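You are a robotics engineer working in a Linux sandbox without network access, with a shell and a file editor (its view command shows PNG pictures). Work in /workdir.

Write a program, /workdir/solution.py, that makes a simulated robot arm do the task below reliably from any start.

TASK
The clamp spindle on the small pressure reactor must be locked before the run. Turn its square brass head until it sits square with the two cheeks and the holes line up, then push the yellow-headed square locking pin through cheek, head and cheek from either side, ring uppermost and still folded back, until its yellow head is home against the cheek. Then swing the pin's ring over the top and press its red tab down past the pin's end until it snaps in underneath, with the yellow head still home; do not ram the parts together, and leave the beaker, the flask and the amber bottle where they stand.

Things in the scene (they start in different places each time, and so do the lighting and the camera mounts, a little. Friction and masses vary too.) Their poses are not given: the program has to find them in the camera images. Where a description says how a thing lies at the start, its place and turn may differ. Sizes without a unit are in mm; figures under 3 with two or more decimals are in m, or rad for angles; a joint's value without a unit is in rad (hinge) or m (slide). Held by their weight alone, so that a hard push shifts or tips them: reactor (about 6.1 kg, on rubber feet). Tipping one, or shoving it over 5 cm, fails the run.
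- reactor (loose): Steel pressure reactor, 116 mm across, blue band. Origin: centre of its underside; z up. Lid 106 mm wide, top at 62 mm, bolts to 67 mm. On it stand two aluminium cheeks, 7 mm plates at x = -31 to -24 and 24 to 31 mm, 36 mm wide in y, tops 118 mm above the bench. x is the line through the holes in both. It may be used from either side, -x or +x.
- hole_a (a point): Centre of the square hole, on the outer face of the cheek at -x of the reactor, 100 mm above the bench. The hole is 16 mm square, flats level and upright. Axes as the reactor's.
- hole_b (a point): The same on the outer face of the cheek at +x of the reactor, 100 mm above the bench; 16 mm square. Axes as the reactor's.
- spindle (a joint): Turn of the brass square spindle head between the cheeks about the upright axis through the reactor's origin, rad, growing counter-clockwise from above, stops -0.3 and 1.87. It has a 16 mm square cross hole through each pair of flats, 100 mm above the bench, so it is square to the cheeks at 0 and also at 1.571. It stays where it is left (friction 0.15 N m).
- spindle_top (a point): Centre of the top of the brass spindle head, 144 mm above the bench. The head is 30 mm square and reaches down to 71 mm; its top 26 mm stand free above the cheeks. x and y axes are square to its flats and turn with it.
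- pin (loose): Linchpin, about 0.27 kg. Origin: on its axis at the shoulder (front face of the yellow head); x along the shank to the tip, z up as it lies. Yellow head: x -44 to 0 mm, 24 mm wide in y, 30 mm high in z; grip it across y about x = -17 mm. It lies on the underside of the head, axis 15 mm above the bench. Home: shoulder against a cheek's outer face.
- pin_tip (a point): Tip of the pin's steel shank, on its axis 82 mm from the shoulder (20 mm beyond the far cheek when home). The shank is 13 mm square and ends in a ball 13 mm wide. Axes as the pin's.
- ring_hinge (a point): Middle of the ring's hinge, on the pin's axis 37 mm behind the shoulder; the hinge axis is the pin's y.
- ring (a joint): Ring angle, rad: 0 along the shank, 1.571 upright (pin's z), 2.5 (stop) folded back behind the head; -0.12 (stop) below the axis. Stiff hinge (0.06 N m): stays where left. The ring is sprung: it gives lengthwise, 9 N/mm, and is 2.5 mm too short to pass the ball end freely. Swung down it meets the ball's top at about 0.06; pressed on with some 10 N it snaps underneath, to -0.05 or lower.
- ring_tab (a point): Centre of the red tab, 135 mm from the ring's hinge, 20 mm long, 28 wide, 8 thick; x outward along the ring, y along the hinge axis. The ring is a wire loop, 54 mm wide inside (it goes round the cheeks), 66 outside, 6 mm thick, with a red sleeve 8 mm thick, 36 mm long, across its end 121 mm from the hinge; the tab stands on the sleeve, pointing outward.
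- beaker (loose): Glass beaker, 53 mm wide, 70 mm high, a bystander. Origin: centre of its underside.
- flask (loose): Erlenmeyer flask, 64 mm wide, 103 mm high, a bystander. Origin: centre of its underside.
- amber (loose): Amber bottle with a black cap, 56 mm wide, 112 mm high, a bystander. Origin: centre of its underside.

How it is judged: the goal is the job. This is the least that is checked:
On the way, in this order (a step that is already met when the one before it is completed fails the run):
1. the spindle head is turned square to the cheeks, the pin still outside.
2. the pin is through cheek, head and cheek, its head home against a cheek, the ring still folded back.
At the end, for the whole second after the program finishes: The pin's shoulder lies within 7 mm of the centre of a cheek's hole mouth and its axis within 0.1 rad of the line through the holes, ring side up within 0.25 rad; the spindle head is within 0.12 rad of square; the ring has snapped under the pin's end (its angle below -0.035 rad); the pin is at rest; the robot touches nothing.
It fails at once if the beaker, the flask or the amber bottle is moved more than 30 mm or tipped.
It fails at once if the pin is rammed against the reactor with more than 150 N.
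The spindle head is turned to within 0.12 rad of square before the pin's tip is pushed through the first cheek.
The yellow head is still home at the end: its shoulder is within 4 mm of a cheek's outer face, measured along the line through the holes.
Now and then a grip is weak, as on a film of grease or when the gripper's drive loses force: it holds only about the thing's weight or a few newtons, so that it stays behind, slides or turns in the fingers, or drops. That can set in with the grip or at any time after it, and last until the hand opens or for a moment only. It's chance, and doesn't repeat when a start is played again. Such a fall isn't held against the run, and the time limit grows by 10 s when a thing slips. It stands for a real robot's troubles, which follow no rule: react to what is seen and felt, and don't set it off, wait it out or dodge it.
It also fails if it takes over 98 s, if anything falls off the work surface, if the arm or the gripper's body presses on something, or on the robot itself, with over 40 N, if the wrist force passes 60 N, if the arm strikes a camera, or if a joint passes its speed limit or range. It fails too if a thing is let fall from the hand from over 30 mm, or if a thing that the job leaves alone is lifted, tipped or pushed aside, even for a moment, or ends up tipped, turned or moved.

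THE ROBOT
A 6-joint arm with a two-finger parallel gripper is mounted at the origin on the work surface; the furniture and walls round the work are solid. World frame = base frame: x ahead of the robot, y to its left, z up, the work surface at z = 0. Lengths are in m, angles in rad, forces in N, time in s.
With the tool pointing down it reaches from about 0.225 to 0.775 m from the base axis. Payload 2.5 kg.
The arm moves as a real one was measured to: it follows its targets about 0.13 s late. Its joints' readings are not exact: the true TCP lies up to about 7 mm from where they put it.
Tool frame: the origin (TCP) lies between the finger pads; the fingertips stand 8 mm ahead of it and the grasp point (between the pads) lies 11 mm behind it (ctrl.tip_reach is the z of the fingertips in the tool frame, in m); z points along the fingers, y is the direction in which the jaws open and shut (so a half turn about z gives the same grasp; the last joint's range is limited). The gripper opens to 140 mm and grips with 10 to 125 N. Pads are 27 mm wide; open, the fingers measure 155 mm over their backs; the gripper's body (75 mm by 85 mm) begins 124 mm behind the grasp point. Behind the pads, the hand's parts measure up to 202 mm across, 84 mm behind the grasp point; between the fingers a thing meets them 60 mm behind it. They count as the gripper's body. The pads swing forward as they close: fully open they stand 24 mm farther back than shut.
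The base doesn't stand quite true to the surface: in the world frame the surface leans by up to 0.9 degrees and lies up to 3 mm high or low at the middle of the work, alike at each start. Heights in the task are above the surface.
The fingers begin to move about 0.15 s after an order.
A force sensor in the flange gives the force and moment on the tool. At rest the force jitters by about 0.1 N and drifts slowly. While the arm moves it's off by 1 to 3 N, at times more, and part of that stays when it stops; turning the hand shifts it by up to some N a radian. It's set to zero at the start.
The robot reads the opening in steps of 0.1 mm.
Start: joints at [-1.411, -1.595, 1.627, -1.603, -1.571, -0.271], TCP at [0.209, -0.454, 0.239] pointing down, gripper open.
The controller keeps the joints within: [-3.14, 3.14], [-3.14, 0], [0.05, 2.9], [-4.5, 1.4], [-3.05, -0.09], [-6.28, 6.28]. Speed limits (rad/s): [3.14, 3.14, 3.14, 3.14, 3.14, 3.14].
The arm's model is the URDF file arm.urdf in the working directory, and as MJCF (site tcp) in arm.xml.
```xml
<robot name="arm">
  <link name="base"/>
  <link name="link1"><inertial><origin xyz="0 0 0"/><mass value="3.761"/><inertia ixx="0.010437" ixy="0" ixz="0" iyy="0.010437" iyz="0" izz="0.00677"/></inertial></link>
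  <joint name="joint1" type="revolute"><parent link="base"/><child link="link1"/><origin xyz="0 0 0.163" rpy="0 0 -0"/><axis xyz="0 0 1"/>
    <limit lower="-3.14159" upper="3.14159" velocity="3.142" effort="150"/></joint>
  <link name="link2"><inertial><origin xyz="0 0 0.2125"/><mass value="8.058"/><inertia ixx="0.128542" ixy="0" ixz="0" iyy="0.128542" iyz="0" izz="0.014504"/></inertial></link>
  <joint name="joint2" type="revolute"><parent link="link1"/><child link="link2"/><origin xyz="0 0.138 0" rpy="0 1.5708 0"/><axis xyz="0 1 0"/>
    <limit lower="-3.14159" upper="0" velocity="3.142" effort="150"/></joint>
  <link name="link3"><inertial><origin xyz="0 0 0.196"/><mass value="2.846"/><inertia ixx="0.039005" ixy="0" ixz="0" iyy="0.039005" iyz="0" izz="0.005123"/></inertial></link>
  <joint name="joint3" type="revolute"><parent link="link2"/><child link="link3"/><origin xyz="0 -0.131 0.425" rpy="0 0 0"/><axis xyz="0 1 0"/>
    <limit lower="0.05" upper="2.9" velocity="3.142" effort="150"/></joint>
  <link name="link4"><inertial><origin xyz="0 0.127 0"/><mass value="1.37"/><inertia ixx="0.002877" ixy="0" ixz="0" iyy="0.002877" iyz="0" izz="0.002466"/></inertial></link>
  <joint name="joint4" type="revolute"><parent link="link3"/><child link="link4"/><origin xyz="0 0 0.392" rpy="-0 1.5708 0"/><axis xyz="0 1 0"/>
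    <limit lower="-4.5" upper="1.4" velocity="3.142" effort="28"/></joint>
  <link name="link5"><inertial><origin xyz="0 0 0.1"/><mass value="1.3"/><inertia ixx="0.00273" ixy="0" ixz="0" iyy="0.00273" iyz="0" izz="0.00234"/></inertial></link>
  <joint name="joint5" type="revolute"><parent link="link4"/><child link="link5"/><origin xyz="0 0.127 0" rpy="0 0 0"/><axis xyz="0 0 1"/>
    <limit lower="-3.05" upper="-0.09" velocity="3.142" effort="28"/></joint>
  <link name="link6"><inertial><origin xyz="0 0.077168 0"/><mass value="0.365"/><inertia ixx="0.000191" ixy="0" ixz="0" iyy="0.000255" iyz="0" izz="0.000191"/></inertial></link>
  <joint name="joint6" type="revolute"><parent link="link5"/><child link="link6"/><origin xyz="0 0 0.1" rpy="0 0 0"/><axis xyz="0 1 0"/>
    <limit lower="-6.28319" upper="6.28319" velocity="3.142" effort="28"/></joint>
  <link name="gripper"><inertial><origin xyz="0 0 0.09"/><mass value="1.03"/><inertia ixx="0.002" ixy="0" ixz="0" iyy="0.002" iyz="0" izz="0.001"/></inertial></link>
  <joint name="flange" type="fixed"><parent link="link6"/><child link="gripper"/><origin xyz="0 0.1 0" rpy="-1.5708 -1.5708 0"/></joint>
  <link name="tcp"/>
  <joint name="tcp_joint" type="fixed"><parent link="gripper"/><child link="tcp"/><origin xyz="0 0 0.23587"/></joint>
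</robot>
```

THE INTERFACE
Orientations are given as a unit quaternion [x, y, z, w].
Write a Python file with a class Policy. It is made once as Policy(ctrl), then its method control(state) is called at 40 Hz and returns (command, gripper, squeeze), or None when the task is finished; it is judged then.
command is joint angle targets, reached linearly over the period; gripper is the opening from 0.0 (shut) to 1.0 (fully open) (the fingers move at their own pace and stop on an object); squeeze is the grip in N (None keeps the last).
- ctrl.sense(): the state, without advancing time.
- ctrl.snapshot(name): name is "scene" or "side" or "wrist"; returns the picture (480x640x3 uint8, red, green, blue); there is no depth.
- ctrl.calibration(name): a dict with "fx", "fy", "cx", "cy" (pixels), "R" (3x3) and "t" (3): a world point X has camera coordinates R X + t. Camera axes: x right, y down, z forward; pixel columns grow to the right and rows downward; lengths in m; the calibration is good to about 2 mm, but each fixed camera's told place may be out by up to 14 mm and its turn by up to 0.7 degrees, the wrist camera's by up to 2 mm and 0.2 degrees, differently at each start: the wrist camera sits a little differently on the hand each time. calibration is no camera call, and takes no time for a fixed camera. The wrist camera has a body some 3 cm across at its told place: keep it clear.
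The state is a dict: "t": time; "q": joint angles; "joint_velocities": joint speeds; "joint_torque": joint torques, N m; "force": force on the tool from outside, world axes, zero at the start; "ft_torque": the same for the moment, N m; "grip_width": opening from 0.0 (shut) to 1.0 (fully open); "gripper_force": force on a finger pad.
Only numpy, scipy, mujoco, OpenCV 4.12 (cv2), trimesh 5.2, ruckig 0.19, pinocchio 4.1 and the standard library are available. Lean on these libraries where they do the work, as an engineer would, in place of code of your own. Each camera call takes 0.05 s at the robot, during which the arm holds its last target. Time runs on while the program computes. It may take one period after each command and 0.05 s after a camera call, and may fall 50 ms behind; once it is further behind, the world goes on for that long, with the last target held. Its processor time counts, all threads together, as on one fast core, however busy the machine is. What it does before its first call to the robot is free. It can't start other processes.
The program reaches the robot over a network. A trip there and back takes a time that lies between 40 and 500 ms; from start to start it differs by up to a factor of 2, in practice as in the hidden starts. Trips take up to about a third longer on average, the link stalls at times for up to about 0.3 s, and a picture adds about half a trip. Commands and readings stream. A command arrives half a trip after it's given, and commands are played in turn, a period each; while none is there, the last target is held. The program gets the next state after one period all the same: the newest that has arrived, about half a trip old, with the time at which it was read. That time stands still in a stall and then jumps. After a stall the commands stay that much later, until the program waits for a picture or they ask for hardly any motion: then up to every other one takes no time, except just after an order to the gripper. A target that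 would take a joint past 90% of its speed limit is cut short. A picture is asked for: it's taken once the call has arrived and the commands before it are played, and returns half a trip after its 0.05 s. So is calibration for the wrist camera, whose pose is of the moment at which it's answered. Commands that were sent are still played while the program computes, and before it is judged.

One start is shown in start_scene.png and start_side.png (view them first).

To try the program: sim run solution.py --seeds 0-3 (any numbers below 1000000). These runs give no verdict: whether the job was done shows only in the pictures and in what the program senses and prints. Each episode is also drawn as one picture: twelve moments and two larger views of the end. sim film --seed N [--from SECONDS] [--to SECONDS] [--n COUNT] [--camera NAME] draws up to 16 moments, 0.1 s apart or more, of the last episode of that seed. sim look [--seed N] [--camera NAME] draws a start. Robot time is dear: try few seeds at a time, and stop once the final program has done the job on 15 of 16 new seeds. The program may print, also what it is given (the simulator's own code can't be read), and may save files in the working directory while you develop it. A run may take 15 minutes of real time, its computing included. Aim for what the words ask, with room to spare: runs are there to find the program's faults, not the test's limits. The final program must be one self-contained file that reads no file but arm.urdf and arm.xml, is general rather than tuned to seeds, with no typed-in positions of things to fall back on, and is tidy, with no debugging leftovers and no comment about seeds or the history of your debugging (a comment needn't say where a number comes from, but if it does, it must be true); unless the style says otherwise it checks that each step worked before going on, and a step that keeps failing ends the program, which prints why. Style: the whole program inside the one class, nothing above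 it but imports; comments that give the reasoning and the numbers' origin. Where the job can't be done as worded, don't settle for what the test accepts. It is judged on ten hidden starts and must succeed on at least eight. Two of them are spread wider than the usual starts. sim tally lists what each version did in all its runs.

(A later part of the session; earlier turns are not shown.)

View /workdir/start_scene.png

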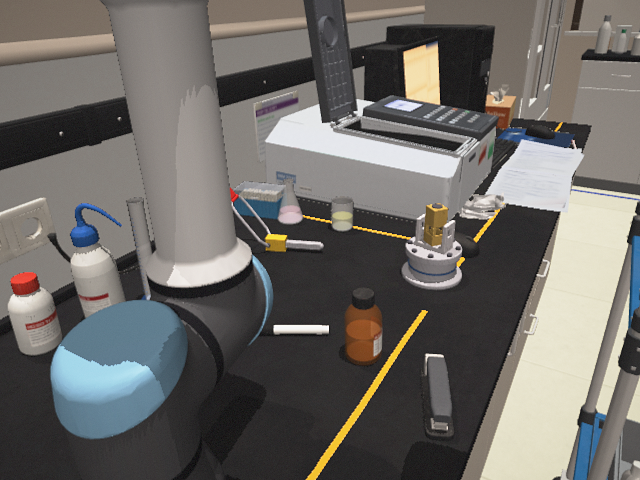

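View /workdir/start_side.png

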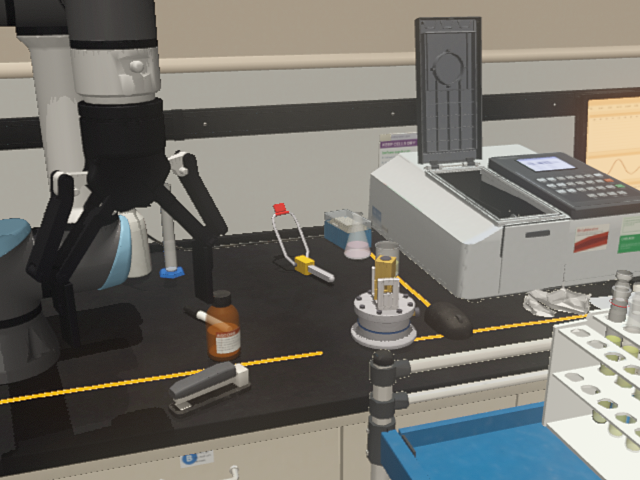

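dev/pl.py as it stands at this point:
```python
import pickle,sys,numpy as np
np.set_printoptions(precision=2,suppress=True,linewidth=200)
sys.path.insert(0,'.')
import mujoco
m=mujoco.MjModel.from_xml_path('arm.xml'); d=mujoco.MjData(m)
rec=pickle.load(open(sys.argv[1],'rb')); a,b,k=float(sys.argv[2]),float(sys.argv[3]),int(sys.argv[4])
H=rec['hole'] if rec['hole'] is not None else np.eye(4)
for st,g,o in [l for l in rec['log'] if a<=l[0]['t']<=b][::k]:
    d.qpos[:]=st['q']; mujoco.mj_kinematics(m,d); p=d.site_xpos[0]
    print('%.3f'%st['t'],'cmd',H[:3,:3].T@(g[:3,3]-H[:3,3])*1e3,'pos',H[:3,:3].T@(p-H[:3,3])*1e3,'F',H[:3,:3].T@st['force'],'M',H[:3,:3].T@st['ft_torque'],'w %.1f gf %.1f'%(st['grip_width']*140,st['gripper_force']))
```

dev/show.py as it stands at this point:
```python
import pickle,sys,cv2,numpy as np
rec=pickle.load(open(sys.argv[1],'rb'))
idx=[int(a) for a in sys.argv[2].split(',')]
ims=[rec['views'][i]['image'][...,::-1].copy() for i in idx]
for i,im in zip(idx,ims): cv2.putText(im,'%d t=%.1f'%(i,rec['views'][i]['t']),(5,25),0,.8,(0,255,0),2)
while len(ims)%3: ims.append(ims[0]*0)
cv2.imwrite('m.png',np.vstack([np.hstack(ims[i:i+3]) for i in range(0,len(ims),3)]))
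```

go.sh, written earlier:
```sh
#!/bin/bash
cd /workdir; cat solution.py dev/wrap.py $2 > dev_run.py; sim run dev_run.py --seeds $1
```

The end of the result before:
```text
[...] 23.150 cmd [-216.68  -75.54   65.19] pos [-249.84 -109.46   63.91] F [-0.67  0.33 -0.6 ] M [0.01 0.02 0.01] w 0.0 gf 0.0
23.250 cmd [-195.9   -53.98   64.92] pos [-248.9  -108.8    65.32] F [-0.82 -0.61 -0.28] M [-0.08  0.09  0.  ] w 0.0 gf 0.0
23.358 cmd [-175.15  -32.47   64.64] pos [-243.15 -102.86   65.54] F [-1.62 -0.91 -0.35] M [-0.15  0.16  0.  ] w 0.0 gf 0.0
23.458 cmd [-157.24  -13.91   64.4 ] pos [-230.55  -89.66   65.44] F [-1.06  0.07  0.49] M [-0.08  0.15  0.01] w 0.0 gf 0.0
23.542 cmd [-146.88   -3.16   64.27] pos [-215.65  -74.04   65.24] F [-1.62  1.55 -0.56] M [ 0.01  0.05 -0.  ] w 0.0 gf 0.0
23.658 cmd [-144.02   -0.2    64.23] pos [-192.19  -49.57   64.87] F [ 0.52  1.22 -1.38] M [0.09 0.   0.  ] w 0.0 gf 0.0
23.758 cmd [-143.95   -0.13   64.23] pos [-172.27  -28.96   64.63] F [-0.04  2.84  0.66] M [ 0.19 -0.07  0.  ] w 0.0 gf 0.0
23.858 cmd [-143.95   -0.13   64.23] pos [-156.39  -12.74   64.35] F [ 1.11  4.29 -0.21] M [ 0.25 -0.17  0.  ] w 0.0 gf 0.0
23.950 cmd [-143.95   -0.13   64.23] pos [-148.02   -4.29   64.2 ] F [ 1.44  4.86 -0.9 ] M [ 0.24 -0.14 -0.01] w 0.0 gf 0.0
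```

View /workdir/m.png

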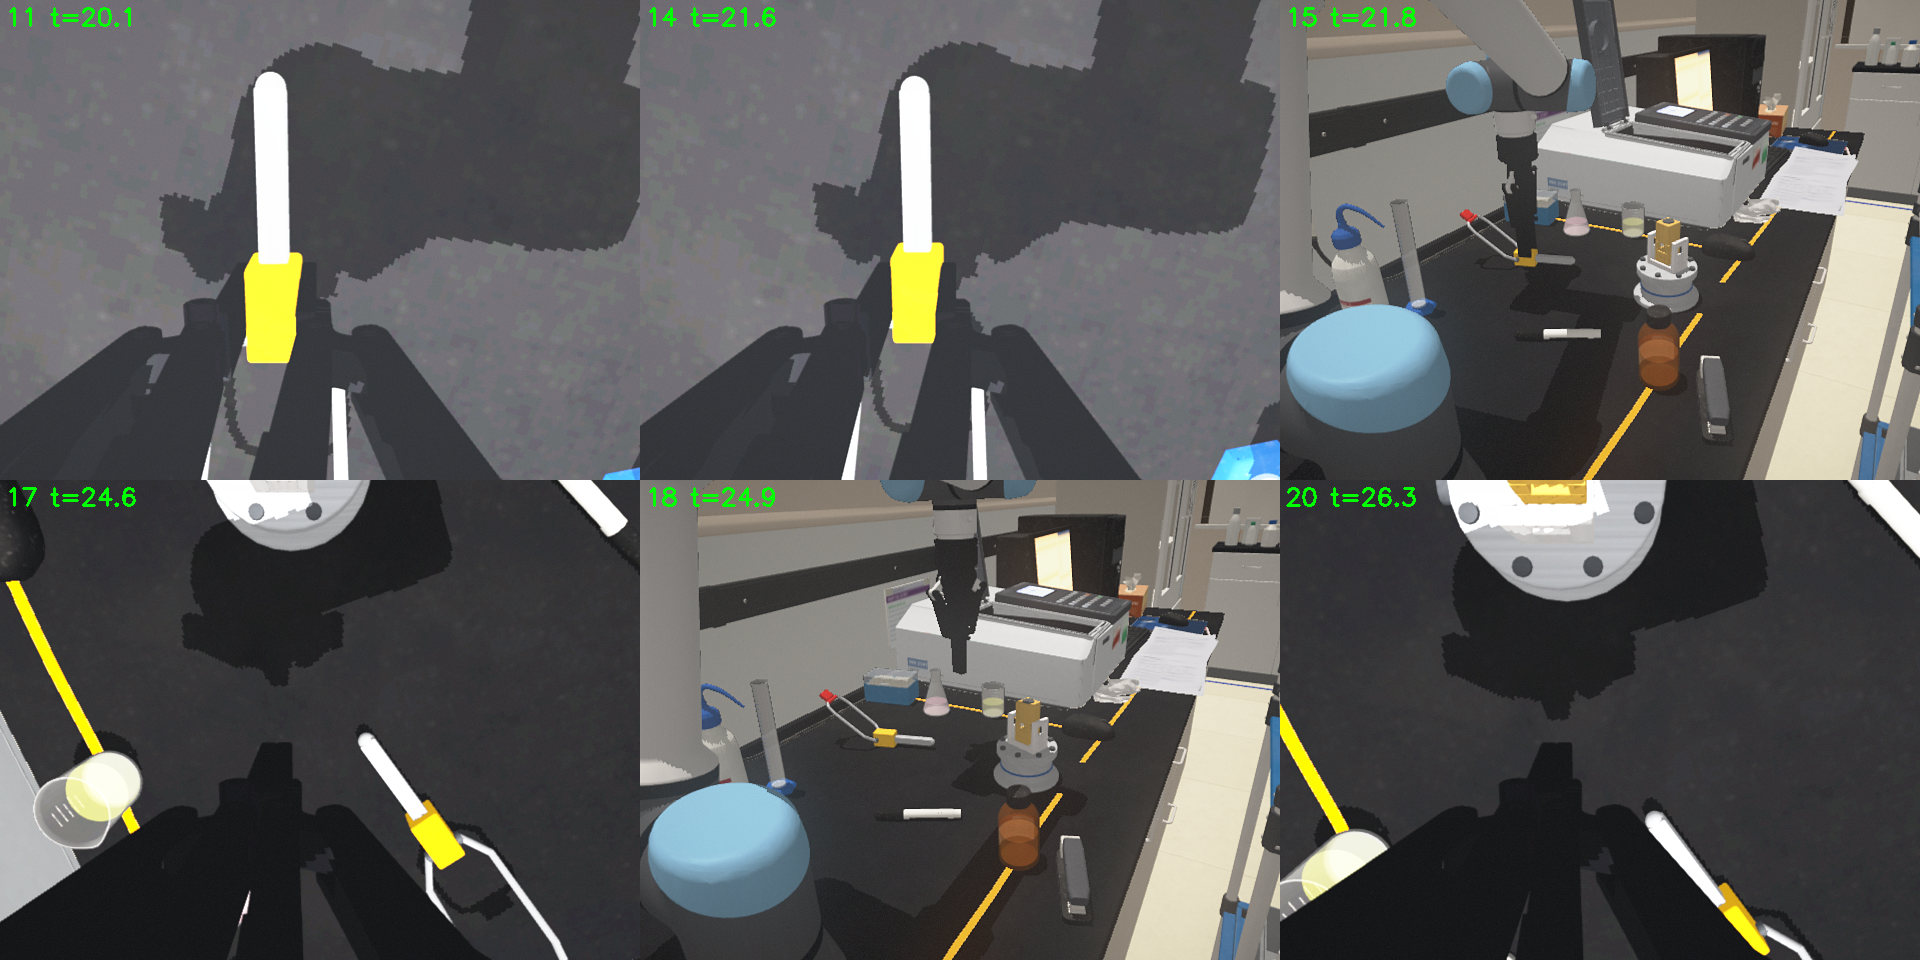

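```bash
cd /workdir; cp data/r_770536.pk data/slip0.pk; dev/go.sh 0-1
```

```text
seed 0: ran (56.71 s, 1.0 s of it while the program computed)
  peaks (forces smoothed over 0.04 s; joint_speed as a share of its limit): {'wrist_N': 6.96, 'joint_speed': 0.37}
  printed:
      0.2   fit#0 fingertips v[0] q=0.41 at [ 207.7 -453.2  241.1] yaw -1.138 tilt [-0.  0.] ang 0.000 | d [-1.5  0.5 -1.9] [ 0.    -0.    -0.002]
      0.5 guesses [(1.3, array([ 0.522, -0.065])), (0.33, array([ 0.44 , -0.032])), (0.57, array([ 0.493, -0.149])), (0.56, array([ 0.291, -0.282])), (0.24, array([0.364, 0.112]))]
      3.6   fit#1 reactor v[3] q=0.79 at [531.8 -52.9  -0.5] yaw 1.231 tilt [-0.004 -0.011] ang 1.057 | d [ 0.3  0.1 -0.5] [-0.    -0.011 -0.04 ]
      4.9 turns [[0.761 0.611 0.593 0.608]
     [0.668 0.612 0.547 0.533]
     [0.839 0.813 0.822 0.811]]
      4.9   fit#2 reactor v[3, 4] q=0.80 at [531.6 -52.7  -0.9] yaw 1.232 tilt [-0.003 -0.012] ang 1.059 | d [ 0.1  0.3 -0.4] [ 0.001 -0.001  0.001]
      4.9 shift {'scene': array([2., 0.]), 'side': array([-5.,  3.])}
      4.9 spindle -0.5122375633622496
      7.7 spindle grip 0.028899 25.198320150375366
     12.4   fit#3 reactor v[5, 6] q=0.87 at [531.5 -52.8  -1.3] yaw 1.231 tilt [-0.003 -0.009] ang -0.003 | d [-0.1 -0.  -0.4] [-0.001  0.003 -0.001]
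     12.4 spindle -0.0034148775301332535
     12.8 pin guesses [(1.17, array([0.527, 0.235])), (1.08, array([0.526, 0.234])), (1.17, array([0.527, 0.232])), (1.07, array([0.526, 0.232]))]
     16.0   fit#4 pin v[9, 10] q=0.77 at [526.2 230.4  18.7] yaw -1.276 tilt [-0.012  0.017] ang 2.453 | d [ 0.1 -0.7  3.7] [ 0.006 -0.019 -0.01 ]
     16.0   fit#5 pin v[9, 10] q=0.77 at [526.2 230.7  17.6] yaw -1.274 tilt [-0.003 -0.009] ang 2.475 | d [-0.2  0.1  1.3] [ 0.    -0.     0.002]
     19.8 pin grip 0.023049 24.865368604660034 [1.591 0.324 0.787]
     20.0   fit#6 pin v[11] q=0.73 at [526.4 230.4  18.6] yaw -1.276 tilt [-0.004 -0.006] ang 2.475 | d [0.2 0.  0.9] [-0.    -0.003 -0.002]
     20.0   fit#7 pin v[11] q=0.72 at [526.4 230.4  18.5] yaw -1.275 tilt [-0.003 -0.009] ang 2.475 | d [0.2 0.  0.8] [-0.    -0.    -0.001]
     21.4   fit#8 pin v[14] q=0.58 at [524.5 230.8  35.1] yaw -1.276 tilt [-0.    -0.016] ang 2.475 | d [-0.6 -1.4 -2.3] [-0.     0.008 -0.002]
     21.4   fit#9 pin v[14] q=0.57 at [524.5 230.9  35.3] yaw -1.276 tilt [-0.002 -0.009] ang 2.475 | d [-0.7 -1.4 -2.1] [ 0.     0.    -0.002]
     24.3   fit#10 pin v[17] q=0.00 at [583.7  94.6 165.2] yaw -1.910 tilt [-0.003 -0.009] ang 2.475 | d [0. 0. 0.] [ 0. -0.  0.]
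     24.3   fit#11 pin v[17] q=0.00 at [583.7  94.6 165.2] yaw -1.910 tilt [-0.003 -0.009] ang 2.475 | d [0. 0. 0.] [ 0. -0.  0.]
     26.0   fit#12 pin v[20] q=0.01 at [567.6  61.8  98.8] yaw -1.911 tilt [-0.005 -0.017] ang 2.475 | d [-0.  -4.2 -1. ] [-0.     0.008 -0.   ]
     26.0   fit#13 pin v[20] q=0.01 at [571.5  60.3  99.9] yaw -1.910 tilt [-0.003 -0.009] ang 2.475 | d [0. 0. 0.] [-0. -0.  0.]
     26.3   fit#14 reactor v[20] q=0.77 at [531.2 -52.7   0.8] yaw 1.231 tilt [-0.003 -0.009] ang -0.003 | d [0.1 0.3 2.1] [-0.  0. -0.]
     29.0 insert True [18. -0. -0.] [-0.528  0.225 -0.543]
     31.1 insert True [43.  0. -0.] [-0.011 -0.259 -0.76 ]
     33.6 insert True [86.  0. -0.] [-0.594  0.39  -0.77 ]
     35.8 insert True [93. -0. -0.] [-0.26   0.053 -0.861]
     36.1   fit#15 pin v[23] q=0.22 at [541.7 -23.  101.7] yaw -1.909 tilt [0.006 0.015] ang 2.475 | d [-4.5 -0.4  2.6] [ 0.    -0.026  0.001]
     36.1   fit#16 pin v[23] q=0.20 at [542.1 -23.5  99.4] yaw -1.910 tilt [-0.003 -0.009] ang 2.475 | d [-4.2  0.2  0.3] [ 0.    -0.     0.001]
     40.4   fit#17 reactor v[26, 27] q=0.80 at [531.8 -52.8  -1.6] yaw 1.231 tilt [-0.003 -0.009] ang -0.003 | d [ 0.1 -0.2 -0.3] [-0.  0.  0.]
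     40.4   fit#18 pin v[26, 27] q=0.03 at [540.4 -21.7  98.6] yaw -1.897 tilt [-0.049 -0.13 ] ang 2.443 | d [-2.1 -2.3 -0.1] [0.004 0.13  0.013]
     50.7 press True
     55.2   fit#19 reactor v[32, 33] q=0.79 at [531.8 -52.8  -1.5] yaw 1.232 tilt [-0.003 -0.009] ang 0.001 | d [-0. -0.  0.] [ 0. -0.  0.]
     55.2   fit#20 pin v[32, 33] q=0.07 at [541.8 -24.6  95.3] yaw -1.892 tilt [ 0.026 -0.223] ang 0.038 | d [ 0.1 -0.  -3.4] [-0.096  0.195  0.028]
    saved data/r_770536.pk
seed 1: ran (56.01 s, 1.17 s of it while the program computed)
  peaks (forces smoothed over 0.04 s; joint_speed as a share of its limit): {'wrist_N': 11.94, 'joint_speed': 0.54}
  printed:
      0.2   fit#0 fingertips v[0] q=0.41 at [ 209.5 -452.7  240.5] yaw -1.138 tilt [-0.  0.] ang 0.000 | d [-1.2 -1.4 -1.3] [ 0.    -0.    -0.002]
      0.5 guesses [(1.16, array([0.582, 0.021])), (0.39, array([ 0.542, -0.075])), (0.23, array([ 0.445, -0.051])), (0.56, array([ 0.351, -0.276])), (0.53, array([ 0.346, -0.332])), (1.24, array([0.584, 0.047])), (0.46, array([0.496, 0.003])), (0.38, array([0.344, 0.087])), (0.37, array([ 0.132, -0.183]))]
      4.0   fit#1 reactor v[3] q=0.83 at [589.8  59.8   0.5] yaw 1.883 tilt [-0.001 -0.011] ang 0.622 | d [ 1.  -0.2  0.5] [-0.004 -0.011  0.125]
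      5.4 turns [[0.678 0.637 0.581 0.548]
     [0.651 0.59  0.465 0.552]
     [0.771 0.763 0.756 0.764]]
      5.4   fit#2 reactor v[3, 4] q=0.83 at [589.9  60.    0.6] yaw 1.884 tilt [-0.001 -0.014] ang 0.620 | d [ 0.2 -0.1  0.1] [-0.    -0.002  0.   ]
      5.4 shift {'scene': array([0., 1.]), 'side': array([3., 5.])}
      5.4 spindle 0.6197842655315275
      8.1 spindle grip 0.028899 25.36643296480179
     12.9   fit#3 reactor v[5, 6] q=0.86 at [589.8  60.    0.2] yaw 1.883 tilt [-0.001 -0.013] ang 0.002 | d [-0.   0.1 -0.4] [ 0.     0.001 -0.   ]
     12.9 spindle 0.001922336687418924
     13.2 pin guesses [(0.26, array([0.707, 0.329])), (0.3, array([0.708, 0.335])), (0.14, array([0.638, 0.189])), (0.5, array([0.494, 0.211])), (0.58, array([0.492, 0.195]))]
     16.1   fit#4 pin v[9, 10] q=0.70 at [498.4 193.3  17.7] yaw -1.831 tilt [0.004 0.004] ang 2.148 | d [-19.2   5.5   2.7] [-0.003 -0.005  0.099]
     16.1   fit#5 pin v[9, 10] q=0.70 at [498.4 193.3  17.4] yaw -1.831 tilt [-0.001 -0.013] ang 2.164 | d [-0.   0.1  0.7] [ 0. -0.  0.]
     19.6 pin grip 0.022113 46.41108512878418 [-1.72  -1.002  2.797]
     19.8   fit#6 pin v[11] q=0.68 at [498.8 193.   18.2] yaw -1.835 tilt [0.005 0.013] ang 2.164 | d [0.2 0.3 0.6] [ 0.    -0.026 -0.004]
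     19.8   fit#7 pin v[11] q=0.66 at [498.8 192.8  18. ] yaw -1.832 tilt [-0.002 -0.013] ang 2.164 | d [0.4 0.3 0.3] [-0.     0.    -0.001]
     21.1   fit#8 pin v[14] q=0.44 at [498.  191.4  37.4] yaw -1.818 tilt [-0.025 -0.107] ang 2.164 | d [1.8 0.2 0.2] [0.    0.098 0.013]
     21.1   fit#9 pin v[14] q=0.41 at [498.2 192.6  36.1] yaw -1.829 tilt [-0.001 -0.013] ang 2.164 | d [ 0.6  0.2 -1.1] [0.    0.    0.002]
     23.6   fit#10 pin v[17] q=0.35 at [541.7 207.1 167.7] yaw -1.256 tilt [ 0.006 -0.033] ang 2.164 | d [1.3 0.4 0.9] [0.    0.022 0.002]
     23.6   fit#11 pin v[17] q=0.35 at [541.6 207.5 167.1] yaw -1.259 tilt [-0.001 -0.012] ang 2.164 | d [0.9 0.4 0.4] [-0. -0. -0.]
     25.2   fit#12 pin v[20] q=0.29 at [553.1 174.8  95.5] yaw -1.252 tilt [ 0.011 -0.047] ang 2.164 | d [-0.6  1.  -5.9] [-0.     0.036  0.007]
     25.2   fit#13 pin v[20] q=0.32 at [552.9 173.7 100.3] yaw -1.257 tilt [-0.001 -0.013] ang 2.164 | d [ 0.3  0.5 -1. ] [0.    0.    0.001]
     25.5   fit#14 reactor v[20] q=0.77 at [589.9  60.1   1.2] yaw 1.883 tilt [-0.001 -0.013] ang 0.002 | d [ 0.1 -0.2  1. ] [-0. -0. -0.]
     28.2 insert True [18.  0. -0.] [-0.855  0.079  0.512]
     30.3 insert True [43.     0.003 -0.009] [-1.641 -0.103  2.433]
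     32.8 insert True [86.     0.104 -0.606] [-1.978 -0.379  4.664]
     34.6 insert False [90.258  0.116 -0.95 ] [-9.993 -1.82   6.751]
     35.4   fit#15 pin v[23] q=0.66 at [580.1  88.   99.7] yaw -1.256 tilt [-0.004 -0.003] ang 2.164 | d [ 0.3 -0.  -1.8] [-0.    -0.013  0.001]
     35.4   fit#16 pin v[23] q=0.69 at [580.1  87.9  99.7] yaw -1.255 tilt [-0.    -0.016] ang 2.164 | d [ 0.5 -0.  -1.7] [0.    0.    0.003]
     39.5   fit#17 reactor v[26, 27] q=0.79 at [589.9  60.    0.3] yaw 1.882 tilt [-0.001 -0.013] ang -0.001 | d [-0.  -0.1  0.1] [-0.    -0.    -0.001]
     39.5   fit#18 pin v[26, 27] q=0.70 at [580.2  88.9  99.4] yaw -1.257 tilt [-0.02   0.061] ang 2.199 | d [-0.6  0.1 -1.2] [-0.005 -0.076  0.002]
     49.9 press True
     54.5   fit#19 reactor v[32, 33] q=0.77 at [589.9  60.    0.4] yaw 1.885 tilt [-0.001 -0.013] ang -0.000 | d [ 0.  -0.   0.1] [ 0.    -0.     0.002]
     54.5   fit#20 pin v[32, 33] q=0.54 at [580.   88.6 101. ] yaw -1.258 tilt [-0.016  0.012] ang -0.117 | d [-0.4 -0.1  0.2] [ 0.006 -0.028 -0.001]
    saved data/r_908033.pk
seed 0 drawn, picture: /workdir/pics/film_6_0.png
seed 1 drawn, picture: /workdir/pics/film_6_1.png
2 run
```

```bash
cd /workdir; python dev/pl.py data/r_770536.pk 19 22.6 2;  echo; python dev/pl.py data/r_908033.pk 19 23 4;  python dev/show.py data/r_908033.pk 11,14,17,20,23,26,27,32,33
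```

View /workdir/m.png

```text
19.008 cmd [-248.31 -109.72  -84.46] pos [-248.31 -109.73  -84.43] F [ 0.03  0.49 -0.4 ] M [ 0.03  0.01 -0.  ] w 42.0 gf 0.0
19.050 cmd [-248.31 -109.72  -84.46] pos [-248.3  -109.71  -84.44] F [ 0.06  0.92 -0.14] M [ 0.03 -0.   -0.  ] w 42.0 gf 0.0
19.108 cmd [-248.31 -109.72  -84.46] pos [-248.31 -109.73  -84.45] F [0.15 0.81 0.01] M [ 0.03  0.   -0.  ] w 42.0 gf 0.0
19.150 cmd [-248.31 -109.72  -84.46] pos [-248.31 -109.71  -84.45] F [-0.09  0.94 -0.19] M [0.02 0.   0.  ] w 42.0 gf 0.0
19.208 cmd [-248.31 -109.72  -84.46] pos [-248.31 -109.72  -84.44] F [ 0.06  0.65 -0.38] M [ 0.03  0.   -0.01] w 30.1 gf 0.0
19.242 cmd [-248.31 -109.72  -84.46] pos [-248.26 -109.78  -84.44] F [ 0.32 -1.39 17.73] M [-0.54 -0.44 -0.02] w 22.5 gf 37.4
19.300 cmd [-248.31 -109.72  -84.46] pos [-248.39 -109.55  -84.24] F [0.18 0.33 2.45] M [-0.01 -0.03 -0.01] w 22.1 gf 46.7
19.350 cmd [-248.31 -109.72  -84.46] pos [-248.4  -109.55  -84.22] F [0.08 0.42 2.29] M [-0.02 -0.05  0.  ] w 22.1 gf 46.6
19.392 cmd [-248.31 -109.72  -84.46] pos [-248.4  -109.55  -84.22] F [-0.15  0.49  2.38] M [-0.01 -0.04  0.  ] w 22.1 gf 46.6
19.458 cmd [-248.31 -109.72  -84.46] pos [-248.4  -109.55  -84.24] F [-0.02  0.55  1.98] M [ 0.06 -0.01  0.01] w 22.1 gf 46.6
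19.508 cmd [-248.31 -109.72  -84.46] pos [-248.4  -109.54  -84.24] F [0.09 0.77 1.91] M [ 0.07 -0.01  0.  ] w 22.1 gf 46.6
19.550 cmd [-248.31 -109.72  -84.46] pos [-248.36 -109.61  -84.32] F [-0.5   1.21 -0.73] M [ 0.17  0.1  -0.  ] w 22.8 gf 30.5
19.608 cmd [-248.31 -109.72  -84.46] pos [-248.36 -109.6   -84.33] F [-0.66  1.16  0.29] M [ 0.17  0.08 -0.01] w 23.0 gf 25.4
19.658 cmd [-248.31 -109.72  -84.46] pos [-248.36 -109.6   -84.34] F [-0.74  0.93  0.65] M [ 0.15  0.07 -0.  ] w 23.0 gf 24.9
19.708 cmd [-248.31 -109.72  -84.46] pos [-248.36 -109.61  -84.35] F [-0.59  0.97  0.86] M [ 0.15  0.07 -0.01] w 23.0 gf 24.9
19.750 cmd [-248.31 -109.72  -84.46] pos [-248.36 -109.6   -84.35] F [-0.43  1.13  0.49] M [ 0.16  0.07 -0.01] w 23.0 gf 24.9
19.808 cmd [-248.31 -109.72  -84.45] pos [-248.36 -109.61  -84.35] F [-0.73  1.41  0.54] M [ 0.15  0.07 -0.  ] w 23.0 gf 24.9
20.375 cmd [-248.31 -109.72  -84.25] pos [-248.36 -109.6   -84.34] F [-0.47  1.16  0.65] M [ 0.15  0.07 -0.01] w 23.0 gf 24.9
20.408 cmd [-248.32 -109.72  -83.48] pos [-248.36 -109.6   -84.34] F [-0.78  0.85  0.77] M [ 0.16  0.07 -0.01] w 23.0 gf 24.9
20.458 cmd [-248.34 -109.72  -81.81] pos [-248.36 -109.59  -84.34] F [-0.61  1.2   0.65] M [ 0.16  0.07 -0.  ] w 23.0 gf 24.9
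20.525 cmd [-248.36 -109.72  -79.25] pos [-248.36 -109.62  -84.32] F [-0.71  1.56 -0.48] M [ 0.25  0.14 -0.  ] w 23.0 gf 24.8
20.567 cmd [-248.39 -109.72  -76.12] pos [-248.28 -109.75  -84.28] F [-0.5   0.84 -2.54] M [0.08 0.05 0.  ] w 23.0 gf 24.6
20.617 cmd [-248.42 -109.72  -72.8 ] pos [-248.21 -109.89  -83.88] F [-0.75  1.06 -3.06] M [ 0.09  0.08 -0.  ] w 23.0 gf 24.4
20.667 cmd [-248.45 -109.73  -69.67] pos [-248.19 -109.94  -82.76] F [-0.76  0.96 -3.44] M [ 0.08  0.07 -0.  ] w 23.0 gf 23.8
20.725 cmd [-248.48 -109.73  -67.1 ] pos [-248.21 -109.94  -80.46] F [-0.6   0.31 -3.14] M [ 0.06  0.05 -0.  ] w 23.0 gf 22.5
20.775 cmd [-248.49 -109.73  -65.43] pos [-248.23 -109.94  -77.85] F [ 0.13 -0.13 -2.52] M [-0.03 -0.02  0.01] w 23.0 gf 21.1
20.825 cmd [-248.5  -109.73  -64.67] pos [-248.26 -109.91  -74.87] F [ 0.71 -0.01 -2.04] M [-0.05 -0.08 -0.  ] w 23.0 gf 19.6
20.875 cmd [-248.5  -109.73  -64.47] pos [-248.33 -109.86  -71.87] F [ 0.33  0.26 -2.22] M [-0.08 -0.06  0.01] w 22.9 gf 18.3
20.925 cmd [-248.5  -109.73  -64.46] pos [-248.41 -109.82  -69.2 ] F [ 0.28 -0.55 -3.31] M [-0.07 -0.03  0.  ] w 22.8 gf 20.7
20.967 cmd [-248.5  -109.73  -64.46] pos [-248.44 -109.78  -67.47] F [ 0.12  0.55 -2.46] M [-0.04 -0.03 -0.  ] w 22.6 gf 23.6
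21.025 cmd [-248.5  -109.73  -64.46] pos [-248.46 -109.79  -65.89] F [-0.41 -0.06 -2.19] M [-0.04 -0.02 -0.  ] w 22.5 gf 24.3
21.075 cmd [-248.5  -109.73  -64.46] pos [-248.47 -109.79  -65.2 ] F [-0.19  0.61 -2.48] M [0.02 0.02 0.  ] w 22.3 gf 24.3
21.125 cmd [-248.5  -109.73  -64.46] pos [-248.46 -109.82  -64.89] F [-0.12  0.32 -2.48] M [0.05 0.04 0.01] w 22.3 gf 24.3
21.175 cmd [-248.5  -109.73  -64.46] pos [-248.46 -109.82  -64.74] F [-0.11  0.27 -2.34] M [0.08 0.06 0.  ] w 22.3 gf 24.3
21.800 cmd [-248.5  -109.73  -64.27] pos [-248.43 -109.85  -64.65] F [-0.39  0.51 -2.42] M [ 0.08  0.07 -0.  ] w 22.3 gf 24.3
21.858 cmd [-248.52 -109.73  -62.96] pos [-248.43 -109.85  -64.66] F [-0.19  0.47 -2.46] M [ 0.08  0.06 -0.01] w 22.3 gf 24.3
21.908 cmd [-248.55 -109.73  -59.4 ] pos [-248.43 -109.85  -64.65] F [-0.42  0.42 -2.43] M [ 0.08  0.07 -0.01] w 22.3 gf 24.3
21.958 cmd [-248.61 -109.73  -52.9 ] pos [-248.43 -109.85  -64.63] F [-0.78  0.52 -2.54] M [0.09 0.08 0.  ] w 22.3 gf 24.3
22.000 cmd [-248.7  -109.74  -43.4 ] pos [-248.4  -109.91  -64.49] F [-0.43  0.13 -2.43] M [ 0.07  0.05 -0.  ] w 22.3 gf 24.3
22.050 cmd [-248.82 -109.74  -31.09] pos [-248.38 -109.96  -63.73] F [-0.4   0.13 -2.78] M [ 0.09  0.07 -0.01] w 22.3 gf 24.3
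22.100 cmd [-248.96 -109.75  -16.9 ] pos [-248.32 -110.05  -61.58] F [ 0.2   0.52 -3.27] M [ 0.08  0.05 -0.  ] w 22.2 gf 24.2
22.150 cmd [-249.1  -109.76   -1.96] pos [-248.31 -110.13  -57.3 ] F [ 0.57 -1.39  5.94] M [-0.16 -0.15 -0.01] w 20.1 gf 15.5
22.150 cmd [-249.24 -109.76   13.03] pos [-248.31 -110.13  -57.3 ] F [ 0.57 -1.39  5.94] M [-0.16 -0.15 -0.01] w 20.1 gf 15.5
22.150 cmd [-249.38 -109.77   27.59] pos [-248.31 -110.13  -57.3 ] F [ 0.57 -1.39  5.94] M [-0.16 -0.15 -0.01] w 20.1 gf 15.5
22.150 cmd [-249.51 -109.78   40.66] pos [-248.31 -110.13  -57.3 ] F [ 0.57 -1.39  5.94] M [-0.16 -0.15 -0.01] w 20.1 gf 15.5
22.342 cmd [-249.61 -109.78   51.15] pos [-249.24 -109.18  -23.72] F [-0.68  0.4   1.6 ] M [ 0.03  0.02 -0.  ] w 0.0 gf 0.0
22.400 cmd [-249.68 -109.79   58.65] pos [-249.25 -109.27  -19.39] F [-0.68 -0.16  0.52] M [0.   0.02 0.01] w 0.0 gf 0.0
22.450 cmd [-249.72 -109.79   63.15] pos [-249.06 -109.6   -17.51] F [-0.67  0.53 -2.48] M [ 0.04  0.03 -0.  ] w 0.0 gf 0.0
22.500 cmd [-249.74 -109.79   65.09] pos [-248.74 -110.14  -12.47] F [ 0.02  0.28 -3.25] M [ 0.   -0.01  0.01] w 0.0 gf 0.0
22.558 cmd [-249.74 -109.79   65.53] pos [-248.91 -110.05   -0.6 ] F [ 0.41  0.71 -1.83] M [ 0.03 -0.01 -0.  ] w 0.0 gf 0.0

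19.017 cmd [-138.42  -36.63  -85.52] pos [-138.42  -36.65  -85.48] F [ 0.51 -2.05  0.31] M [ 0.   -0.02 -0.01] w 42.0 gf 0.0
19.117 cmd [-138.42  -36.63  -85.52] pos [-138.41  -36.64  -85.52] F [ 0.36 -2.23  0.31] M [-0.   -0.01 -0.01] w 42.0 gf 0.0
19.208 cmd [-138.42  -36.63  -85.52] pos [-138.42  -36.62  -85.5 ] F [ 0.46 -2.09  0.29] M [-0.   -0.02 -0.01] w 42.0 gf 0.0
19.308 cmd [-138.42  -36.63  -85.52] pos [-138.49  -36.68  -85.49] F [ 0.32 -5.23 20.61] M [-1.4  -0.29  0.03] w 22.5 gf 37.4
19.408 cmd [-138.42  -36.63  -85.52] pos [-138.39  -36.44  -85.29] F [-0.05 -1.95  3.41] M [-0.12  0.03 -0.02] w 22.1 gf 46.5
19.517 cmd [-138.42  -36.63  -85.52] pos [-138.39  -36.44  -85.31] F [ 0.37 -1.92  3.06] M [-0.03 -0.03 -0.  ] w 22.1 gf 46.4
19.608 cmd [-138.42  -36.63  -85.51] pos [-138.38  -36.43  -85.31] F [ 0.18 -1.93  2.9 ] M [-0.01 -0.02 -0.01] w 22.1 gf 46.4
20.167 cmd [-138.43  -36.62  -84.54] pos [-138.38  -36.43  -85.3 ] F [ 0.13 -2.    2.56] M [-0.03 -0.01 -0.01] w 22.1 gf 46.4
20.258 cmd [-138.48  -36.6   -80.31] pos [-138.39  -36.45  -85.28] F [ 0.24 -1.08  0.21] M [ 0.29 -0.05 -0.02] w 22.1 gf 46.2
20.358 cmd [-138.55  -36.57  -73.86] pos [-138.47  -36.89  -84.66] F [-0.63 -2.48 -3.3 ] M [ 0.   -0.01 -0.03] w 22.1 gf 45.4
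20.458 cmd [-138.62  -36.54  -68.17] pos [-138.52  -36.95  -81.18] F [ 0.28 -1.57 -4.1 ] M [ 0.01 -0.02 -0.02] w 22.1 gf 44.4
20.567 cmd [-138.65  -36.53  -65.73] pos [-138.58  -36.82  -74.95] F [ 0.37 -2.05 -3.02] M [ 0.   -0.02 -0.02] w 22.1 gf 44.4
20.658 cmd [-138.65  -36.53  -65.52] pos [-138.63  -36.67  -69.93] F [ 0.72 -2.43 -2.58] M [-0.   -0.01 -0.01] w 22.1 gf 44.4
20.767 cmd [-138.65  -36.53  -65.52] pos [-138.66  -36.61  -66.7 ] F [ 0.07 -2.65 -2.32] M [-0.01 -0.02 -0.03] w 22.1 gf 44.4
20.858 cmd [-138.65  -36.53  -65.52] pos [-138.67  -36.67  -65.95] F [ 0.24 -2.5  -3.34] M [ 0.   -0.02 -0.03] w 22.1 gf 44.4
20.958 cmd [-138.65  -36.53  -65.52] pos [-138.68  -36.7   -65.8 ] F [-0.11 -2.32 -3.45] M [ 0.   -0.02 -0.04] w 22.1 gf 44.4
21.517 cmd [-138.67  -36.52  -64.02] pos [-138.68  -36.74  -65.76] F [ 0.06 -2.36 -3.13] M [-0.   -0.02 -0.02] w 22.1 gf 44.4
21.600 cmd [-138.79  -36.47  -53.97] pos [-138.7   -36.75  -65.72] F [ 0.2  -2.47 -3.49] M [ 0.01 -0.02 -0.02] w 22.1 gf 44.4
21.717 cmd [-139.04  -36.36  -32.16] pos [-138.74  -36.94  -63.56] F [-0.17 -2.25 -4.16] M [ 0.01 -0.01 -0.03] w 22.1 gf 44.4
21.817 cmd [-139.38  -36.21   -3.03] pos [-138.86  -37.06  -54.14] F [-0.73 -1.86 -4.16] M [-0.01 -0.02 -0.03] w 22.1 gf 44.4
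21.917 cmd [-139.72  -36.06   26.53] pos [-139.06  -36.74  -34.26] F [-0.33 -3.38 -4.04] M [ 0.   -0.02 -0.03] w 22.1 gf 44.4
22.017 cmd [-139.99  -35.94   50.08] pos [-139.3   -36.16   -7.09] F [-0.43 -2.77 -3.72] M [ 0.   -0.02 -0.03] w 22.1 gf 44.4
22.117 cmd [-140.13  -35.88   62.08] pos [-139.6   -35.69   21.51] F [-0.72 -1.17 -3.37] M [ 0.01 -0.01 -0.02] w 22.1 gf 44.4
22.208 cmd [-140.16  -35.87   64.46] pos [-139.84  -35.46   43.41] F [-0.1  -1.48 -1.39] M [ 0.01 -0.02 -0.03] w 22.1 gf 44.4
22.317 cmd [-140.18  -35.69   64.46] pos [-140.04  -35.52   58.52] F [ 0.33 -1.92 -1.51] M [-0.   -0.   -0.03] w 22.1 gf 44.4
22.417 cmd [-140.39  -33.71   64.43] pos [-140.12  -35.76   63.06] F [-0.26 -2.32 -2.64] M [-0.01 -0.01 -0.03] w 22.1 gf 44.4
22.500 cmd [-140.94  -28.54   64.33] pos [-140.2   -35.73   63.94] F [-0.29 -2.73 -2.58] M [-0.05 -0.02 -0.03] w 22.1 gf 44.4
22.617 cmd [-141.75  -20.89   64.19] pos [-140.44  -33.67   64.17] F [ 0.03 -2.52 -2.69] M [-0.09 -0.02 -0.04] w 22.1 gf 44.4
22.708 cmd [-142.62  -12.74   64.05] pos [-140.9   -29.43   64.12] F [ 0.27 -2.57 -3.08] M [-0.06 -0.01 -0.03] w 22.1 gf 44.4
22.817 cmd [-143.38   -5.56   63.92] pos [-141.68  -21.9    64.03] F [ 0.69 -1.8  -2.5 ] M [-0.02 -0.02 -0.02] w 22.1 gf 44.5
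22.917 cmd [-143.84   -1.24   63.84] pos [-142.5   -14.1    63.86] F [-0.29 -0.38 -2.58] M [ 0.03 -0.02 -0.02] w 22.1 gf 44.5
```

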